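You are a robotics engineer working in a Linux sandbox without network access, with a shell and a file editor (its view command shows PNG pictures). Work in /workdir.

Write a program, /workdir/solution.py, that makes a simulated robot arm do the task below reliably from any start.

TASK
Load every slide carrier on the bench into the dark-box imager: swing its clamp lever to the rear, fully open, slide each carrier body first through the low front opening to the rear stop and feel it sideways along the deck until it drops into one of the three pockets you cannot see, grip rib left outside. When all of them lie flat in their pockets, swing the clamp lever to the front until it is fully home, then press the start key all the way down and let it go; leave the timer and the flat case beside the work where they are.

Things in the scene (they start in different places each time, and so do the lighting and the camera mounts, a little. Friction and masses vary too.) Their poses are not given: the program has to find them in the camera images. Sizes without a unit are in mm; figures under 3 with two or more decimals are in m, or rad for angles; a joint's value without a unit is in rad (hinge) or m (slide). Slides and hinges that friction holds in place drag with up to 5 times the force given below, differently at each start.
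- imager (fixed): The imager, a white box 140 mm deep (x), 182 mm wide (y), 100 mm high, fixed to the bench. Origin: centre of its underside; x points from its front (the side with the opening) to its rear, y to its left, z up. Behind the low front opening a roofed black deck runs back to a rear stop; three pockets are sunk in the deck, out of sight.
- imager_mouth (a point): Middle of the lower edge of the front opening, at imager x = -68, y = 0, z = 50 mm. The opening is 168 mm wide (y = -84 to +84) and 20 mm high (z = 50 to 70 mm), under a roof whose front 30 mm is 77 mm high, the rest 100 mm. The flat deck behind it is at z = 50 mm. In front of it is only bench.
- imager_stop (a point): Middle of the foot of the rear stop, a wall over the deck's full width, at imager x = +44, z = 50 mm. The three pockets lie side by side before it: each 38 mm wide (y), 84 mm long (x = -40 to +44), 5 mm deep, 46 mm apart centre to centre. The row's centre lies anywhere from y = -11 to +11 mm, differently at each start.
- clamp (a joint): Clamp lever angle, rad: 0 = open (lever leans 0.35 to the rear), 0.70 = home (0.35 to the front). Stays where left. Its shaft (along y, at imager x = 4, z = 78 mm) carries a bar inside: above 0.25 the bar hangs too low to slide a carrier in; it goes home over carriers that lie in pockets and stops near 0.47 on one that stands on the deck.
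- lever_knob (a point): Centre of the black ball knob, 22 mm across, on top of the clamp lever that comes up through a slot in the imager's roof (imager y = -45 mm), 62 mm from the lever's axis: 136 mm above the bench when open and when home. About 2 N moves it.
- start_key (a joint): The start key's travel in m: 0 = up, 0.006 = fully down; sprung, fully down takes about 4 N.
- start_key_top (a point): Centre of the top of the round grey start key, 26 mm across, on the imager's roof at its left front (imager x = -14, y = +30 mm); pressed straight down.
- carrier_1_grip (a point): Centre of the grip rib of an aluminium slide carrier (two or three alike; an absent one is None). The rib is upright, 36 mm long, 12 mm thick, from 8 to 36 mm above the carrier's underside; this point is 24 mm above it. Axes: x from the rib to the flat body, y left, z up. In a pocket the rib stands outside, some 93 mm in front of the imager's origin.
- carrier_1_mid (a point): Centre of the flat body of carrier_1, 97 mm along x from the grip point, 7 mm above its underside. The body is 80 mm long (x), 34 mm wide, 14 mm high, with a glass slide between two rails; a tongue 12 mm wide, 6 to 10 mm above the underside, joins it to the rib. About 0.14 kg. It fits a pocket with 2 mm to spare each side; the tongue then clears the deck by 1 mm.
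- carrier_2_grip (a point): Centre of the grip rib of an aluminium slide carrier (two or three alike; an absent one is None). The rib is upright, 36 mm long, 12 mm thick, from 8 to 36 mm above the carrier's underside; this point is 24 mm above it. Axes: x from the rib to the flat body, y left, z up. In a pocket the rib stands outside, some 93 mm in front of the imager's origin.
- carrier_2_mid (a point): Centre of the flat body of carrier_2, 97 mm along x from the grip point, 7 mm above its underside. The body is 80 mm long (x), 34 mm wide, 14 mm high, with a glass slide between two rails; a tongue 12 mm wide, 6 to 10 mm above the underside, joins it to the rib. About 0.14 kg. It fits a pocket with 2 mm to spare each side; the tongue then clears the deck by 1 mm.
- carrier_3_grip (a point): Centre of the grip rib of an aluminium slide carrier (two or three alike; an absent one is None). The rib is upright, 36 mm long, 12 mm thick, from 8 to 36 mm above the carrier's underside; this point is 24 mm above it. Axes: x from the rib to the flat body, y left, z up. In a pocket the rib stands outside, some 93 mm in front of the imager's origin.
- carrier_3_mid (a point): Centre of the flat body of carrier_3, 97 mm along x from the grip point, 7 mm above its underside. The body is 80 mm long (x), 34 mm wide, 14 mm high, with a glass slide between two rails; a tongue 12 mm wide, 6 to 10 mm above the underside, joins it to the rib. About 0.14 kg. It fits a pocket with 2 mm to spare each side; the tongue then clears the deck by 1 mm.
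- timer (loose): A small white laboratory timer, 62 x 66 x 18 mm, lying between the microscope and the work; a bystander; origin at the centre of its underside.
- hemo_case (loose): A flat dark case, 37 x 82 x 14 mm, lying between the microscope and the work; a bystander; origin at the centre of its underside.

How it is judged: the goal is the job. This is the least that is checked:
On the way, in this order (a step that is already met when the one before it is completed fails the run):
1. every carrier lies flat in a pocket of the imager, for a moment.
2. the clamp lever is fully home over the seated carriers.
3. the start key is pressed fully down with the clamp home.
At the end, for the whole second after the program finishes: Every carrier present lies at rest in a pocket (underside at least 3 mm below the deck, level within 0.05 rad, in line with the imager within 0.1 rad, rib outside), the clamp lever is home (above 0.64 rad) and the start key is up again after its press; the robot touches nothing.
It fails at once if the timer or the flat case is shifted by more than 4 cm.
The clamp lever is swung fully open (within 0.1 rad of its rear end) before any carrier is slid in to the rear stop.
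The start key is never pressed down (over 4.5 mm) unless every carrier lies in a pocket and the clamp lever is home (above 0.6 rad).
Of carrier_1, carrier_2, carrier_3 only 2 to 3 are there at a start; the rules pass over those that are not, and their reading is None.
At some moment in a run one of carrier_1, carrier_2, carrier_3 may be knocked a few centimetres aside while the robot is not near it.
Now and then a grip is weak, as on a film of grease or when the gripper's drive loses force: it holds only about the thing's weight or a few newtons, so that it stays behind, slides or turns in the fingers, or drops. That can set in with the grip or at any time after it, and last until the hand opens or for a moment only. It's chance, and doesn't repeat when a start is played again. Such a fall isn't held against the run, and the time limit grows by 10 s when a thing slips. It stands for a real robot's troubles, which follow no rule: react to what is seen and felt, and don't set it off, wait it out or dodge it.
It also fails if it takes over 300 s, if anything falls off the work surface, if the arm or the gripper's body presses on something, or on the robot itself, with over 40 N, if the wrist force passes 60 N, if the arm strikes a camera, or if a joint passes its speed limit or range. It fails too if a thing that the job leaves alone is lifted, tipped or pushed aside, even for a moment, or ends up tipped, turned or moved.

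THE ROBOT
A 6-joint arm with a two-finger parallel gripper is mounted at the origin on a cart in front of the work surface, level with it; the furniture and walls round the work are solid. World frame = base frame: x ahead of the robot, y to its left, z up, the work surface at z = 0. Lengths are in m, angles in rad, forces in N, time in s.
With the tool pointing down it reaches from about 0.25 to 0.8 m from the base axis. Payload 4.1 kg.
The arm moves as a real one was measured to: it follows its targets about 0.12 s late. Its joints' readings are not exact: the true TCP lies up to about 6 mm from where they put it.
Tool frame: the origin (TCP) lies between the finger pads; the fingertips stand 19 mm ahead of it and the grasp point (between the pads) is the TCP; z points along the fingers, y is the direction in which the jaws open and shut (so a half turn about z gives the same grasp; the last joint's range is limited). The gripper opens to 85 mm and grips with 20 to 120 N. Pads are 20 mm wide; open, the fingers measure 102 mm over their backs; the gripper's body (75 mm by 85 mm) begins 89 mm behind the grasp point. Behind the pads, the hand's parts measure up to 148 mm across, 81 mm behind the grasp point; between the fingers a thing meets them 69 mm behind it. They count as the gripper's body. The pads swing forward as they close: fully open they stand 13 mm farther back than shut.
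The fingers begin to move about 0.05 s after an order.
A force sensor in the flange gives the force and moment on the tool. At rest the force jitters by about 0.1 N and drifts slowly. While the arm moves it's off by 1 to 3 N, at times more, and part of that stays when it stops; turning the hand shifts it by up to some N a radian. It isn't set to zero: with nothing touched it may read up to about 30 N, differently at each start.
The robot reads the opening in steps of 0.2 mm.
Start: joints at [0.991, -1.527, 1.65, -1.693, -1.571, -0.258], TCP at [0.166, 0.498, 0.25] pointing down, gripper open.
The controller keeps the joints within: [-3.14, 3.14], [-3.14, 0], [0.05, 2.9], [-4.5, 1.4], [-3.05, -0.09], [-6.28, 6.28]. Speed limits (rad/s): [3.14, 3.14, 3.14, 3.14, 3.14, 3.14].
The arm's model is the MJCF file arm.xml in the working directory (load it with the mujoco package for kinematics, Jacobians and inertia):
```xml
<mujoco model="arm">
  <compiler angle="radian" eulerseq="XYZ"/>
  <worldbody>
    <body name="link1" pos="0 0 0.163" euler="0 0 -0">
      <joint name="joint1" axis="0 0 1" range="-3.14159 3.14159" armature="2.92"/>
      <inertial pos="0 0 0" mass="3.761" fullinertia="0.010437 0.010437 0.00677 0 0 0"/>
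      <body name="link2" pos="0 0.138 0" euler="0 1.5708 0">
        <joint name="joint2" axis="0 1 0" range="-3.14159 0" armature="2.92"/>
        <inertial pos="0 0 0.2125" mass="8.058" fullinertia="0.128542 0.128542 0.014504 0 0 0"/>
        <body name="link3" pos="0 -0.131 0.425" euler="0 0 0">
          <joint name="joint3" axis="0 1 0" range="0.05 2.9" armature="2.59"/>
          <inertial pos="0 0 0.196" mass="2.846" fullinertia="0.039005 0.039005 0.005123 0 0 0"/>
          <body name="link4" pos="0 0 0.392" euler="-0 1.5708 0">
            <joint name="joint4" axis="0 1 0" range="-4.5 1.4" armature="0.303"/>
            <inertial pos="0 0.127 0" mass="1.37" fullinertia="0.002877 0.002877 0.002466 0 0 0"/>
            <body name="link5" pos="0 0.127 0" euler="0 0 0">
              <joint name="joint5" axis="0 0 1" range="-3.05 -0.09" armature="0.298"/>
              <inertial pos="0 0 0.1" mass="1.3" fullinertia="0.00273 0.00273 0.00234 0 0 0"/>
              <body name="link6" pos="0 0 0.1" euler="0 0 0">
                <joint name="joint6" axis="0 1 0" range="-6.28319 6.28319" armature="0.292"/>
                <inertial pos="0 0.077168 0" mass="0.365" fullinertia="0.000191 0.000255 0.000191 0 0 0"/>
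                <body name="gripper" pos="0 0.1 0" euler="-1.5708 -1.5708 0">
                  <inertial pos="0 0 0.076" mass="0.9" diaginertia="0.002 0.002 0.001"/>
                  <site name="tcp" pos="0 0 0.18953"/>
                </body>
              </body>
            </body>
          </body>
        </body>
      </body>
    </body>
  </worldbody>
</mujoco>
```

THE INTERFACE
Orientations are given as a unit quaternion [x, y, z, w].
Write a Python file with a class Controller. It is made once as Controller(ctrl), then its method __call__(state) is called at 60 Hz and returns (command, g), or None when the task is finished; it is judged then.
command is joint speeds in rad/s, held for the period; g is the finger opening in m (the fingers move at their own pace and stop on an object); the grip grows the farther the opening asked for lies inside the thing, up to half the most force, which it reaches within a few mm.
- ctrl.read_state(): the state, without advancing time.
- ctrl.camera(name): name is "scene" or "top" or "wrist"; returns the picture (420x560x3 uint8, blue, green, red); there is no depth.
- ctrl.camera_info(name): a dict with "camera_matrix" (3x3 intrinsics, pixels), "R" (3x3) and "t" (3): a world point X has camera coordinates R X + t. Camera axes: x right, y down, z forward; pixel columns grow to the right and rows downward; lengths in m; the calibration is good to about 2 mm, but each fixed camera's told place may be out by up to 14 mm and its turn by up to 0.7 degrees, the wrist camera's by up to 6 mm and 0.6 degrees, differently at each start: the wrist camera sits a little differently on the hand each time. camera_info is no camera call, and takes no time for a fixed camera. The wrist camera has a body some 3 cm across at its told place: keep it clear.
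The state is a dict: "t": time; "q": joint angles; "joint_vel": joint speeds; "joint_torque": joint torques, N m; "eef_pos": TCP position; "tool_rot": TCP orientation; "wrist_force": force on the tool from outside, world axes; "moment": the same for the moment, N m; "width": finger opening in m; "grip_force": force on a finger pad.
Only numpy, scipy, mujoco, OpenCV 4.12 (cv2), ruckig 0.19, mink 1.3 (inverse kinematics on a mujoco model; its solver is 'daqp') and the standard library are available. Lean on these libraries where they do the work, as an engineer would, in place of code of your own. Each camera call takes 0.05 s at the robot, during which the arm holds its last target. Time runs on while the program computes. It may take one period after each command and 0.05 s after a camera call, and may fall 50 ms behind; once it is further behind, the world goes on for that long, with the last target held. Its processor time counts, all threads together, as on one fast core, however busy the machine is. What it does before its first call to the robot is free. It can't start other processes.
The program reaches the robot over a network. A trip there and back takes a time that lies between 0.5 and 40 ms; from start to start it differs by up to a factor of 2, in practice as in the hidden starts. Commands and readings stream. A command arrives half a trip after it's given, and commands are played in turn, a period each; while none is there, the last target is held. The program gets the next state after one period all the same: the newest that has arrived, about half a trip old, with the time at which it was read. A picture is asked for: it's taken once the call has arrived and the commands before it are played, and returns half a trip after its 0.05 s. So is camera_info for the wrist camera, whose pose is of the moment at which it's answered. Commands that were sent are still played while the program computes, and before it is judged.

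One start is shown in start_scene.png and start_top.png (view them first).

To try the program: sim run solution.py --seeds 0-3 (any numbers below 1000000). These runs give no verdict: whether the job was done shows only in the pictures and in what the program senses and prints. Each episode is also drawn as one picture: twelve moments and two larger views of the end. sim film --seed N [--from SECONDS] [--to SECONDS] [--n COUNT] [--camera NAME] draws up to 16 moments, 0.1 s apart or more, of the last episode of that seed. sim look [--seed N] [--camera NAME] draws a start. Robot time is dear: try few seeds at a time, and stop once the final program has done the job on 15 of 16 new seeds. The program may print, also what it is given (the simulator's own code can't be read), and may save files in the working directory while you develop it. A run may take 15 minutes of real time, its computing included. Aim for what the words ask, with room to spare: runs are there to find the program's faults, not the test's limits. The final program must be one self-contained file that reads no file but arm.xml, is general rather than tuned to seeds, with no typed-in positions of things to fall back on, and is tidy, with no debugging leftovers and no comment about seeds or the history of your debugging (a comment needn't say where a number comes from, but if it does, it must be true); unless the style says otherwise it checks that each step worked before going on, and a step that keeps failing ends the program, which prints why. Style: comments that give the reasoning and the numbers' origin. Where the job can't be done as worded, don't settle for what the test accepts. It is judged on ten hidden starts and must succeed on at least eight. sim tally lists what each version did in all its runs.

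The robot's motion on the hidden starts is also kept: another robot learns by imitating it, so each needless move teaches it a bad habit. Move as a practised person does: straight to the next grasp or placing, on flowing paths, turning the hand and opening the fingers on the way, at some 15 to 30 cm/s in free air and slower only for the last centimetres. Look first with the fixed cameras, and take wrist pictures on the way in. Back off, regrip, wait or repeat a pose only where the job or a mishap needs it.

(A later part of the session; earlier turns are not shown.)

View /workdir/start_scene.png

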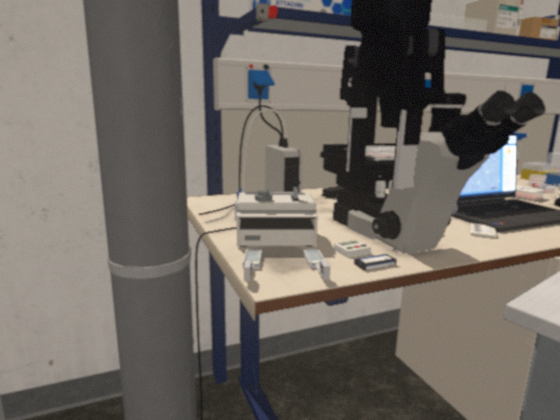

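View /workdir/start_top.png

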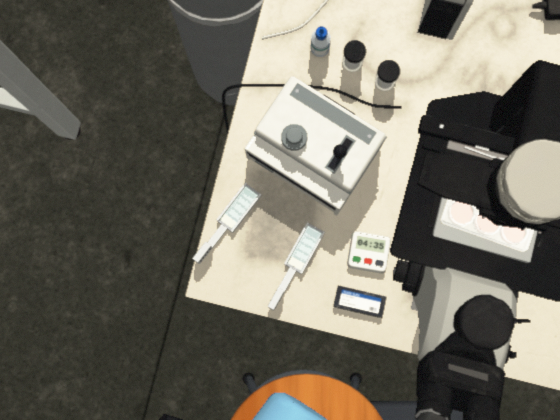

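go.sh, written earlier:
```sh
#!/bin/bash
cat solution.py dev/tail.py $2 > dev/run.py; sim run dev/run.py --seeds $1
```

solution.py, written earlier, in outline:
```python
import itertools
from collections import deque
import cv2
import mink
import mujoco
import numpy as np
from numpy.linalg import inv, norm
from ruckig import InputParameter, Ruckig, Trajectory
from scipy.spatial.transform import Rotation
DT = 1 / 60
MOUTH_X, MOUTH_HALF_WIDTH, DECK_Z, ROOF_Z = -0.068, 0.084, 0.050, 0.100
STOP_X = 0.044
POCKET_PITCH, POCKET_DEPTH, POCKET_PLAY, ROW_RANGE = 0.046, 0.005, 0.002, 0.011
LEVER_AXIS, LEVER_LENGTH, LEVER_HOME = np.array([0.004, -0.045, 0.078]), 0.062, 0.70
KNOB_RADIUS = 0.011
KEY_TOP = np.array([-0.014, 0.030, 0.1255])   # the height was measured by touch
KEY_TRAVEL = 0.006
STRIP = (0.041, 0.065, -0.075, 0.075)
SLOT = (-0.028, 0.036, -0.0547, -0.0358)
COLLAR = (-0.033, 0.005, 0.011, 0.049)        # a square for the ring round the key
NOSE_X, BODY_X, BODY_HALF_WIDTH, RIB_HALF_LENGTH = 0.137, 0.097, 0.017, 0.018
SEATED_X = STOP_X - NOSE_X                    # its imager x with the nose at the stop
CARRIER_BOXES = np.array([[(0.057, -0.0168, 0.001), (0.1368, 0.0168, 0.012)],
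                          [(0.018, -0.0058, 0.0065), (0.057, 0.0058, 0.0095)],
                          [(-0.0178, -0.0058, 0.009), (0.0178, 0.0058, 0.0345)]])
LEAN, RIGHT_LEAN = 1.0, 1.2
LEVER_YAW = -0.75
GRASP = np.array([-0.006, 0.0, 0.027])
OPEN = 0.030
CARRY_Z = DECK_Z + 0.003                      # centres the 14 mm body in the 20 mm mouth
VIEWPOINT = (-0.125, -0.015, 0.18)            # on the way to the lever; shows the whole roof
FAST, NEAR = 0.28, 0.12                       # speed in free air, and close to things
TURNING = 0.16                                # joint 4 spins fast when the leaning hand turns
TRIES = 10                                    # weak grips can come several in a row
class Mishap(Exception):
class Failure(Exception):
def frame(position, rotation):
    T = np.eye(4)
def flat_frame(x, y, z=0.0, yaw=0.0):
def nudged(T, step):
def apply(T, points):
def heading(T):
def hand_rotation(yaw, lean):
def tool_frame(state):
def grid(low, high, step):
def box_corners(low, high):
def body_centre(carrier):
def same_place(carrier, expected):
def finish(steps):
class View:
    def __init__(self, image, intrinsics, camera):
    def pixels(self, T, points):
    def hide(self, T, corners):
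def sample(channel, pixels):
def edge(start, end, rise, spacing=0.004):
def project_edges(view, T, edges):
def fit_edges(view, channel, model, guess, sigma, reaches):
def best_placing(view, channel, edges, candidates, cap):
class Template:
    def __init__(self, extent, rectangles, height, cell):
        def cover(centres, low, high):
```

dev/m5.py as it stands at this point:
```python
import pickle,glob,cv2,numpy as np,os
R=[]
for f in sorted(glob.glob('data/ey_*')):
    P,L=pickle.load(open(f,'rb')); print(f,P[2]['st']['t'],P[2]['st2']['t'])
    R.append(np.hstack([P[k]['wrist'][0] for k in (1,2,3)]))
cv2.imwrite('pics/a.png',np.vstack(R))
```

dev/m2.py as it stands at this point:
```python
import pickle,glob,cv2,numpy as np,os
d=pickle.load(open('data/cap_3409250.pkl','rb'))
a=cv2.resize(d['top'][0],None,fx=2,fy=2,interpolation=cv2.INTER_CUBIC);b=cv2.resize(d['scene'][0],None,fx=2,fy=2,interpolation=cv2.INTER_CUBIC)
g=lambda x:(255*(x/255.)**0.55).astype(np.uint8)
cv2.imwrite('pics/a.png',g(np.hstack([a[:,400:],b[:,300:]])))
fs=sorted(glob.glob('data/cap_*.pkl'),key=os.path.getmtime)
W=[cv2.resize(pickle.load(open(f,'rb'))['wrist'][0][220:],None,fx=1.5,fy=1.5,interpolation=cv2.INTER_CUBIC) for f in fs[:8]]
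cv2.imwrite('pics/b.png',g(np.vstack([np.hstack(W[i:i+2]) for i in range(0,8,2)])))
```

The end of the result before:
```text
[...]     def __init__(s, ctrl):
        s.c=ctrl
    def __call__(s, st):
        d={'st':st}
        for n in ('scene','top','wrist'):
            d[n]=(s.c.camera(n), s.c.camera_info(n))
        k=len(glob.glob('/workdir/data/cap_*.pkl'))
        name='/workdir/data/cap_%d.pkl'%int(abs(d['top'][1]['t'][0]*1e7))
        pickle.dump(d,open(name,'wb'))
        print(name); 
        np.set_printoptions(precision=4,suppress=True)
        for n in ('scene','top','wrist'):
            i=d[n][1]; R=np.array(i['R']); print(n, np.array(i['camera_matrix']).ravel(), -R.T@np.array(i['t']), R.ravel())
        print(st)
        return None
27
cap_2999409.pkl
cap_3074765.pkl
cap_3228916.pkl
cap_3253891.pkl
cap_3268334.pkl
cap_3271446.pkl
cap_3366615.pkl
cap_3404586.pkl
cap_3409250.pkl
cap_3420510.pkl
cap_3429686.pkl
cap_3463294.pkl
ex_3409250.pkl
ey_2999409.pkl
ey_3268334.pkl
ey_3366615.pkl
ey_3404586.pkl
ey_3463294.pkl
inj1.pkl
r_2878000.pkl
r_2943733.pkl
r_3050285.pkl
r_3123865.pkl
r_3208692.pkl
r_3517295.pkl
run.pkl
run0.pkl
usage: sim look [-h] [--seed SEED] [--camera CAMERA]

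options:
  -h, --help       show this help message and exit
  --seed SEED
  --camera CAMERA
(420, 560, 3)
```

```bash
cd /workdir && mkdir -p looks && time (for s in 32 $(seq 100 147); do p=$(sim look --seed $s --camera top | awk '{print $2}'); cp $p looks/top_$s.png; done); python - <<'E'
import cv2,glob,numpy as np
rows=[]
for f in glob.glob('looks/top_*.png'):
    im=cv2.imread(f); roi=im[190:340,200:390]
    p=np.percentile(roi.reshape(-1,3),75,axis=0)
    rows.append((p[0]/p[2],f,p,roi))
rows.sort(key=lambda r:-r[0])
for r in rows: print(r[1],r[2],round(r[0],3))
tiles=[]
for r in rows[:12]+rows[-4:]:
    t=cv2.imread(r[1])[70:350,170:410].copy(); t=cv2.resize(t,None,fx=1.3,fy=1.3); cv2.putText(t,r[1][10:-4],(5,20),0,0.6,(0,255,255),2); tiles.append(t)
cv2.imwrite('pics/a.png',np.vstack([np.hstack(tiles[i:i+4]) for i in range(0,16,4)]))
E
```

```text
looks/top_32.png [234. 231. 227.] 1.031
looks/top_115.png [237. 240. 235.] 1.009
looks/top_114.png [236. 240. 237.] 0.996
looks/top_103.png [231. 240. 238.] 0.971
looks/top_120.png [230. 240. 237.] 0.97
looks/top_137.png [225. 238. 232.] 0.97
looks/top_136.png [230. 240. 238.] 0.966
looks/top_107.png [223. 236. 232.] 0.961
looks/top_144.png [223. 240. 236.] 0.945
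looks/top_130.png [225. 238. 239.] 0.941
looks/top_113.png [225. 238. 239.] 0.941
looks/top_105.png [223. 239. 238.] 0.937
looks/top_116.png [221. 240. 236.] 0.936
looks/top_119.png [225. 237. 241.] 0.934
looks/top_118.png [214. 231. 231.] 0.926
looks/top_145.png [213. 232. 231.] 0.922
looks/top_128.png [222. 236. 241.] 0.921
looks/top_121.png [221. 236. 240.] 0.921
looks/top_102.png [221. 235. 241.] 0.917
looks/top_142.png [218. 239. 238.] 0.916
looks/top_125.png [215. 239. 235.] 0.915
looks/top_109.png [220. 235. 241.] 0.913
looks/top_106.png [221. 238. 243.] 0.909
looks/top_101.png [221. 237. 243.] 0.909
looks/top_139.png [221. 236. 243.] 0.909
looks/top_138.png [218. 233. 240.] 0.908
looks/top_127.png [206. 223. 227.] 0.907
looks/top_126.png [220. 238. 243.] 0.905
looks/top_117.png [217. 234. 240.] 0.904
looks/top_108.png [214. 233. 237.] 0.903
looks/top_104.png [213. 231. 236.] 0.903
looks/top_143.png [218. 235. 242.] 0.901
looks/top_140.png [199. 219. 222.] 0.896
looks/top_124.png [218. 237. 244.] 0.893
looks/top_123.png [216. 235. 242.] 0.893
looks/top_112.png [215. 234. 241.] 0.892
looks/top_100.png [214. 237. 240.] 0.892
looks/top_131.png [210. 232. 236.] 0.89
looks/top_133.png [214. 233. 241.] 0.888
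looks/top_134.png [213. 237. 242.] 0.88
looks/top_122.png [208. 230. 237.] 0.878
looks/top_146.png [198. 220. 227.] 0.872
looks/top_132.png [211. 234. 243.] 0.868
looks/top_147.png [204. 227. 238.] 0.857
looks/top_110.png [200. 227. 234.] 0.855
looks/top_111.png [208. 236. 245.] 0.849
looks/top_129.png [191. 215. 226.] 0.845
looks/top_135.png [207. 237. 246.] 0.841
looks/top_141.png [185. 221. 232.] 0.797

real	5m45.650s
user	0m4.153s
sys	0m1.821s
```

View /workdir/pics/a.png

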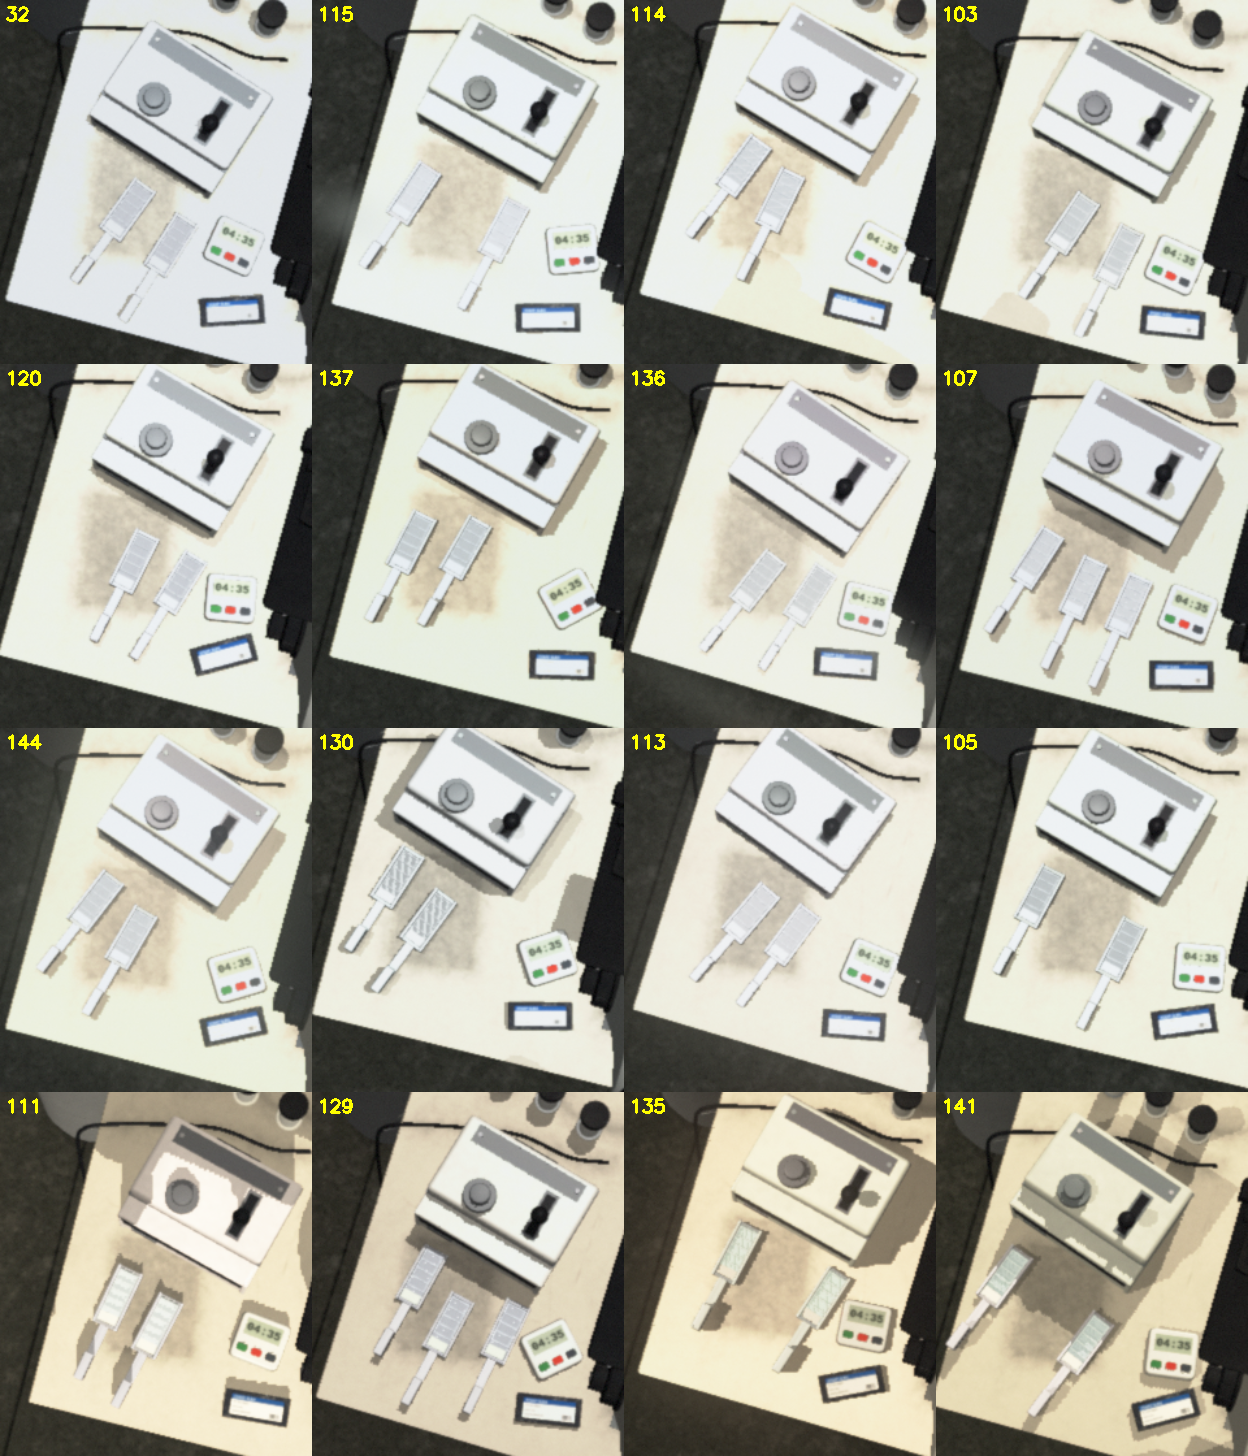

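```bash
cd /workdir && cat > dev/top.py <<'E'
import sys,glob,pickle,numpy as np,cv2
sys.path.insert(0,'.')
import solution as S
from solution import *
caps=[pickle.load(open(f,'rb')) for f in sorted(glob.glob('data/cap_*.pkl'))]
infos=[c['top'][1] for c in caps]
eyes=np.array([-np.array(i['R']).T@np.array(i['t']) for i in infos])
if '-v' in sys.argv: print(eyes.round(3),[np.array(i['camera_matrix'])[0,0].round(1) for i in infos])
Q=[]
_ff=S.fit_edges
def ff(*a):
    T,q=yield from _ff(*a); Q.append(round(float(q),2)); return T,q
S.fit_edges=ff
_se=S.Template.search
def se(*a):
    m=yield from _se(*a); return m
def best_cam(im):
    out=[]
    k=np.argmin(abs(eyes[:,2]-np.median(eyes[:,2]))); i=infos[k]
    return i
tiles=[]
files=sorted(glob.glob('looks/top_*.png'))
items=[(f[10:-4],cv2.imread(f),best_cam(None)) for f in files]+[('c%d'%k,c['top'][0],c['top'][1]) for k,c in enumerate(caps)]
for name,im,i in items:
    v=View(im,i['camera_matrix'],frame(i['t'],i['R']))
    eye=inv(v.camera); mid=eye[:3,3]-eye[:3,2]*eye[2,3]/eye[2,2]
    try: I=finish(find_imager(v,mid,0.3,grid(-1.6,1.6,0.08),0.005))
    except Mishap as m: print(name,m); continue
    qi=Q[-1];Q.clear()
    c=apply(I,(-0.24,-0.01,0)); ys=heading(I)+grid(-0.96,0.96,0.08)
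    C=finish(find_carriers(v,c,0.16,ys))
    m=finish(CARRIER_TEMPLATE.search(v,v.tint,v.bench_tint,c,0.16,ys)); u=[]
    for s,g in m:
        if all(norm(body_centre(g)-body_centre(T))>0.028 for _,T in u): u.append((s,g))
    print(name,qi,len(C),[round(s,2) for s,_ in u[:4]],list(zip(Q[::2],Q[1::2]))); Q.clear()
    t=im.copy()
    for T in C:
        for p in v.pixels(T,carrier_outline(v,T)[:,0]): cv2.circle(t,tuple(p.round().astype(int)),0,(0,0,255))
    t=t[150:350,170:400].copy(); cv2.putText(t,name,(5,20),0,0.6,(0,255,255),2); tiles.append(t)
while len(tiles)%8: tiles.append(tiles[0]*0)
cv2.imwrite('pics/a.png',np.vstack([np.hstack(tiles[i:i+8]) for i in range(0,len(tiles),8)]))
E
python dev/top.py -v
```

```text
[[0.352 0.313 1.431]
 [0.367 0.339 1.398]
 [0.345 0.328 1.4  ]
 [0.361 0.321 1.431]
 [0.375 0.323 1.43 ]
 [0.347 0.332 1.424]
 [0.348 0.33  1.424]
 [0.371 0.331 1.392]
 [0.377 0.342 1.41 ]
 [0.367 0.334 1.399]
 [0.351 0.33  1.427]
 [0.361 0.323 1.437]] [np.float64(845.9), np.float64(845.9), np.float64(845.9), np.float64(845.9), np.float64(845.9), np.float64(845.9), np.float64(845.9), np.float64(845.9), np.float64(845.9), np.float64(845.9), np.float64(845.9), np.float64(845.9)]
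100 0.68 2 [0.95, 0.94, 0.73, 0.53] [(0.92, 0.91), (0.87, 0.91), (0.32, 0.0)]
101 0.66 2 [0.97, 0.95, 0.82, 0.66] [(0.79, 0.79), (0.9, 0.89), (0.56, 0.0), (0.26, 0.21)]
102 0.8 2 [0.94, 0.93, 0.81, 0.53] [(0.84, 0.94), (0.84, 0.72), (0.54, 0.02)]
103 0.61 2 [0.96, 0.84, 0.65, 0.61] [(0.93, 0.92), (0.84, 0.97), (0.41, 0.02), (0.18, 0.11)]
104 0.65 2 [0.96, 0.95, 0.83, 0.5] [(0.82, 0.93), (0.86, 0.92), (0.53, 0.0)]
105 0.67 2 [0.92, 0.92, 0.82, 0.55] [(0.88, 0.92), (0.88, 0.93), (0.52, 0.0)]
106 0.67 2 [0.93, 0.92, 0.61, 0.56] [(0.91, 0.91), (0.84, 0.89), (0.25, 0.0)]
107 0.71 3 [0.92, 0.87, 0.86, 0.72] [(0.9, 0.85), (0.81, 0.87), (0.82, 0.92)]
108 0.66 2 [0.96, 0.94, 0.72, 0.56] [(0.92, 0.94), (0.93, 0.83), (0.54, 0.0)]
109 0.62 3 [0.96, 0.95, 0.93, 0.67] [(0.8, 0.89), (0.89, 1.0), (0.86, 0.83)]
110 0.65 2 [0.95, 0.95, 0.69, 0.53] [(0.8, 0.79), (0.94, 0.98), (0.25, 0.02)]
111 0.7 3 [0.95, 0.93, 0.64, 0.62] [(0.8, 0.91), (0.78, 0.79), (0.45, 0.6)]
112 0.7 2 [0.95, 0.93, 0.77, 0.54] [(0.88, 0.96), (0.87, 0.94), (0.52, 0.19)]
113 0.68 2 [0.95, 0.95, 0.82, 0.53] [(0.88, 0.79), (0.71, 0.93), (0.48, 0.0)]
114 0.54 2 [0.98, 0.85, 0.53, 0.53] [(0.93, 0.81), (0.76, 0.7)]
115 0.62 2 [0.75, 0.75, 0.73, 0.57] [(0.75, 0.79), (0.83, 0.76), (0.54, 0.06)]
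116 0.59 3 [0.96, 0.91, 0.89, 0.83] [(0.8, 0.75), (0.77, 0.91), (0.8, 0.59)]
117 0.69 2 [0.96, 0.92, 0.56, 0.56] [(0.91, 0.94), (0.82, 0.72)]
118 0.71 3 [0.96, 0.95, 0.93, 0.78] [(0.79, 0.94), (0.86, 0.94), (0.85, 0.81)]
119 0.7 3 [0.96, 0.95, 0.95, 0.7] [(0.84, 0.79), (0.84, 0.94), (0.87, 0.94)]
120 0.75 2 [0.97, 0.86, 0.82, 0.52] [(0.94, 0.92), (0.88, 0.96), (0.58, 0.0)]
121 0.64 3 [0.96, 0.95, 0.94, 0.63] [(0.73, 0.77), (0.87, 0.81), (0.83, 0.72)]
122 0.67 3 [0.97, 0.95, 0.94, 0.81] [(0.88, 0.81), (0.84, 0.79), (0.66, 0.7)]
123 0.82 2 [0.93, 0.93, 0.66, 0.65] [(0.92, 0.83), (0.86, 0.94), (0.28, 0.28), (0.38, 0.04)]
124 0.71 2 [0.96, 0.94, 0.81, 0.56] [(0.91, 0.89), (0.85, 0.98), (0.6, 0.15)]
125 0.67 2 [0.96, 0.92, 0.79, 0.55] [(0.77, 0.77), (0.93, 0.91), (0.34, 0.0)]
126 0.6 3 [0.94, 0.91, 0.91, 0.66] [(0.84, 0.81), (0.84, 0.91), (0.73, 0.75)]
127 0.69 3 [0.95, 0.95, 0.94, 0.61] [(0.86, 0.91), (0.91, 0.85), (0.81, 0.87)]
128 0.73 2 [0.95, 0.93, 0.79, 0.55] [(0.79, 0.63), (0.77, 0.79), (0.53, 0.02)]
129 0.64 3 [0.96, 0.94, 0.93, 0.71] [(0.79, 0.85), (0.77, 0.7), (0.83, 0.92)]
130 0.66 2 [0.94, 0.93, 0.79, 0.67] [(0.83, 0.85), (0.81, 0.96), (0.52, 0.0), (0.35, 0.3)]
131 0.75 3 [0.96, 0.94, 0.94, 0.83] [(0.84, 0.77), (0.8, 0.7), (0.95, 0.89)]
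132 0.82 2 [0.94, 0.93, 0.61, 0.6] [(0.73, 0.89), (0.8, 0.79), (0.25, 0.0)]
133 0.66 2 [0.93, 0.93, 0.81, 0.6] [(0.77, 0.83), (0.86, 0.8), (0.55, 0.15)]
134 0.65 3 [0.96, 0.95, 0.92, 0.65] [(0.8, 0.83), (0.81, 0.83), (0.85, 0.84)]
135 0.78 2 [0.89, 0.89, 0.63, 0.53] [(0.81, 0.79), (0.7, 0.63), (0.46, 0.0)]
136 0.6 2 [0.9, 0.86, 0.75, 0.53] [(0.8, 0.94), (0.89, 0.81), (0.45, 0.0)]
137 0.61 2 [0.97, 0.86, 0.66, 0.54] [(0.94, 0.79), (0.83, 0.85), (0.51, 0.0)]
138 0.67 3 [0.96, 0.94, 0.93, 0.61] [(0.8, 0.89), (0.91, 0.81), (0.88, 0.81)]
139 0.73 3 [0.96, 0.95, 0.94, 0.67] [(0.77, 0.7), (0.88, 0.89), (0.91, 0.85)]
140 0.61 3 [0.95, 0.94, 0.94, 0.79] [(0.8, 0.91), (0.83, 0.94), (0.68, 0.7)]
141 0.78 2 [0.94, 0.93, 0.82, 0.51] [(0.8, 0.78), (0.83, 0.81), (0.43, 0.0)]
142 0.61 3 [0.93, 0.93, 0.91, 0.81] [(0.74, 0.85), (0.87, 0.89), (0.84, 0.83)]
143 0.8 3 [0.94, 0.91, 0.91, 0.74] [(0.91, 0.79), (0.76, 0.74), (0.82, 0.89)]
144 0.66 2 [0.94, 0.91, 0.78, 0.53] [(0.94, 0.92), (0.8, 0.78), (0.42, 0.0)]
145 0.67 2 [0.98, 0.94, 0.82, 0.54] [(0.76, 0.94), (0.86, 0.77), (0.54, 0.0)]
146 0.7 2 [0.96, 0.93, 0.77, 0.5] [(0.85, 0.87), (0.86, 0.83), (0.45, 0.0)]
147 0.81 3 [0.95, 0.95, 0.94, 0.71] [(0.73, 0.8), (0.89, 0.98), (0.89, 0.74)]
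32 0.65 1 [0.93, 0.56, 0.54, 0.53] [(0.75, 0.75)]
c0 0.68 3 [0.91, 0.83, 0.7, 0.65] [(0.84, 0.72), (0.91, 0.83), (0.83, 0.79)]
c1 0.71 3 [0.96, 0.95, 0.93, 0.65] [(0.9, 0.89), (0.87, 0.85), (0.85, 1.0)]
c2 0.71 3 [0.96, 0.94, 0.94, 0.73] [(0.79, 0.89), (0.68, 0.94), (0.83, 0.8)]
c3 0.7 3 [0.98, 0.97, 0.97, 0.73] [(0.84, 0.92), (0.91, 0.98), (0.9, 0.94)]
c4 0.65 3 [0.96, 0.95, 0.93, 0.61] [(0.86, 0.94), (0.86, 0.94), (0.84, 0.89)]
c5 0.62 3 [0.91, 0.86, 0.85, 0.71] [(0.85, 0.94), (0.87, 0.85), (0.92, 0.83)]
c6 0.66 2 [0.94, 0.88, 0.6, 0.56] [(0.84, 0.7), (0.92, 0.85)]
c7 0.61 3 [0.98, 0.85, 0.78, 0.74] [(0.87, 0.72), (0.82, 0.94), (0.78, 0.78)]
c8 0.68 2 [0.95, 0.93, 0.78, 0.56] [(0.85, 0.87), (0.86, 0.89), (0.53, 0.0)]
c9 0.77 2 [0.95, 0.92, 0.61, 0.59] [(0.88, 0.91), (0.89, 0.72), (0.15, 0.02)]
c10 0.62 3 [0.93, 0.93, 0.9, 0.82] [(0.9, 0.92), (0.89, 0.87), (0.81, 0.87)]
c11 0.71 3 [0.96, 0.93, 0.89, 0.68] [(0.91, 0.81), (0.81, 0.91), (0.84, 0.78)]
```

View /workdir/pics/a.png

```bash
cd /workdir && printf 'TRIES=2\n' > dev/i0.py && dev/go.sh 32 dev/i0.py; dev/go.sh 115 dev/i0.py
```

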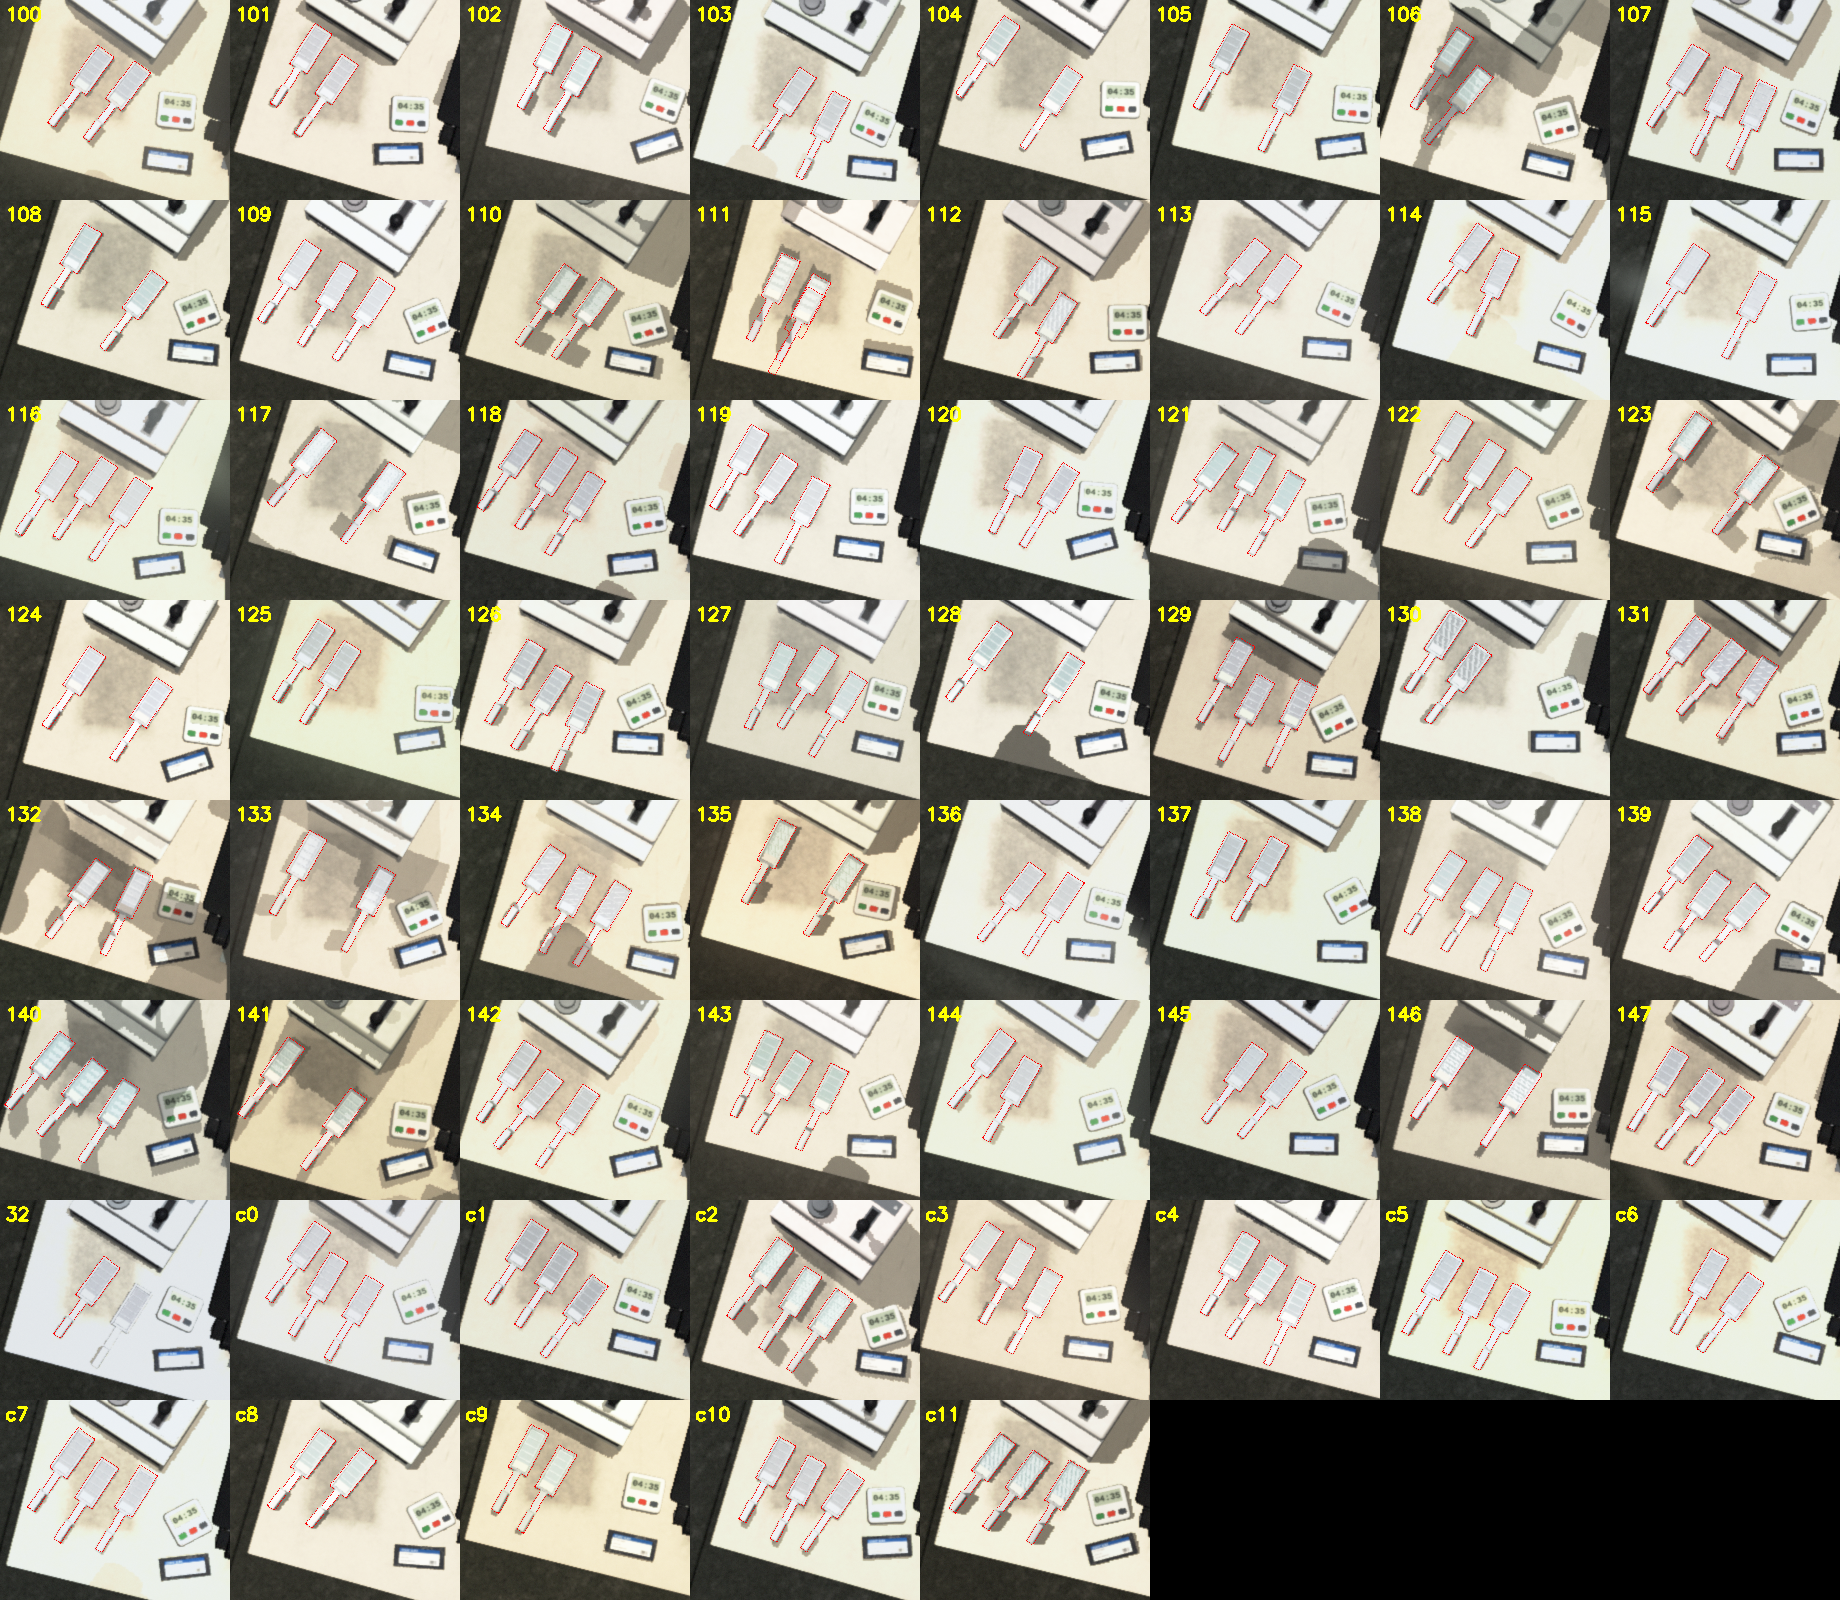

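```text
seed 32: ran (18.38 s)
  peaks (forces smoothed over 0.04 s; joint_speed as a share of its limit): {'wrist_N': 28.15, 'joint_speed': 0.71}
  printed:
    15.3 s: load a carrier: a carrier is missing
       dbg [0.74, 0.6, 0.7, 0.33, 0.13, 'slid 1.0', 0.05, 0.05]
    16.9 s: load a carrier: a carrier is missing
       dbg [0.12, 0.05]
    Stopped at 16.9 s: could not load a carrier in 2 tries
    /workdir/data/r_3412550.pkl z -1.2 [(-234, -6)] | lever short -0.006 | pick(-233,-10,-0.04) | hang 0.48 stop -0.4 | p0 w1 row 10.8 z 45.2 (2.4s)
seed 32 drawn, picture: /workdir/pics/film_59_32.png
1 run
seed 115: ran (28.4 s)
  peaks (forces smoothed over 0.04 s; joint_speed as a share of its limit): {'wrist_N': 29.68, 'joint_speed': 0.67}
  printed:
    Done: 2 carriers seated, clamp home, start key pressed.
    /workdir/data/r_3318839.pkl z -0.6 [(-231, -80), (-248, 53)] | lever short 0.009 | pick(-248,52,-0.05) | hang 0.37 stop -0.4 | p1 w-1 row -7.7 z 45.1 (2.3s) | pick(-231,-79,0.04) | hang 0.51 stop +0.5 | p-1 w1 row -7.0 z 45.4 (1.3s) | lever short -0.029
seed 115 drawn, picture: /workdir/pics/film_60_115.png
1 run
```

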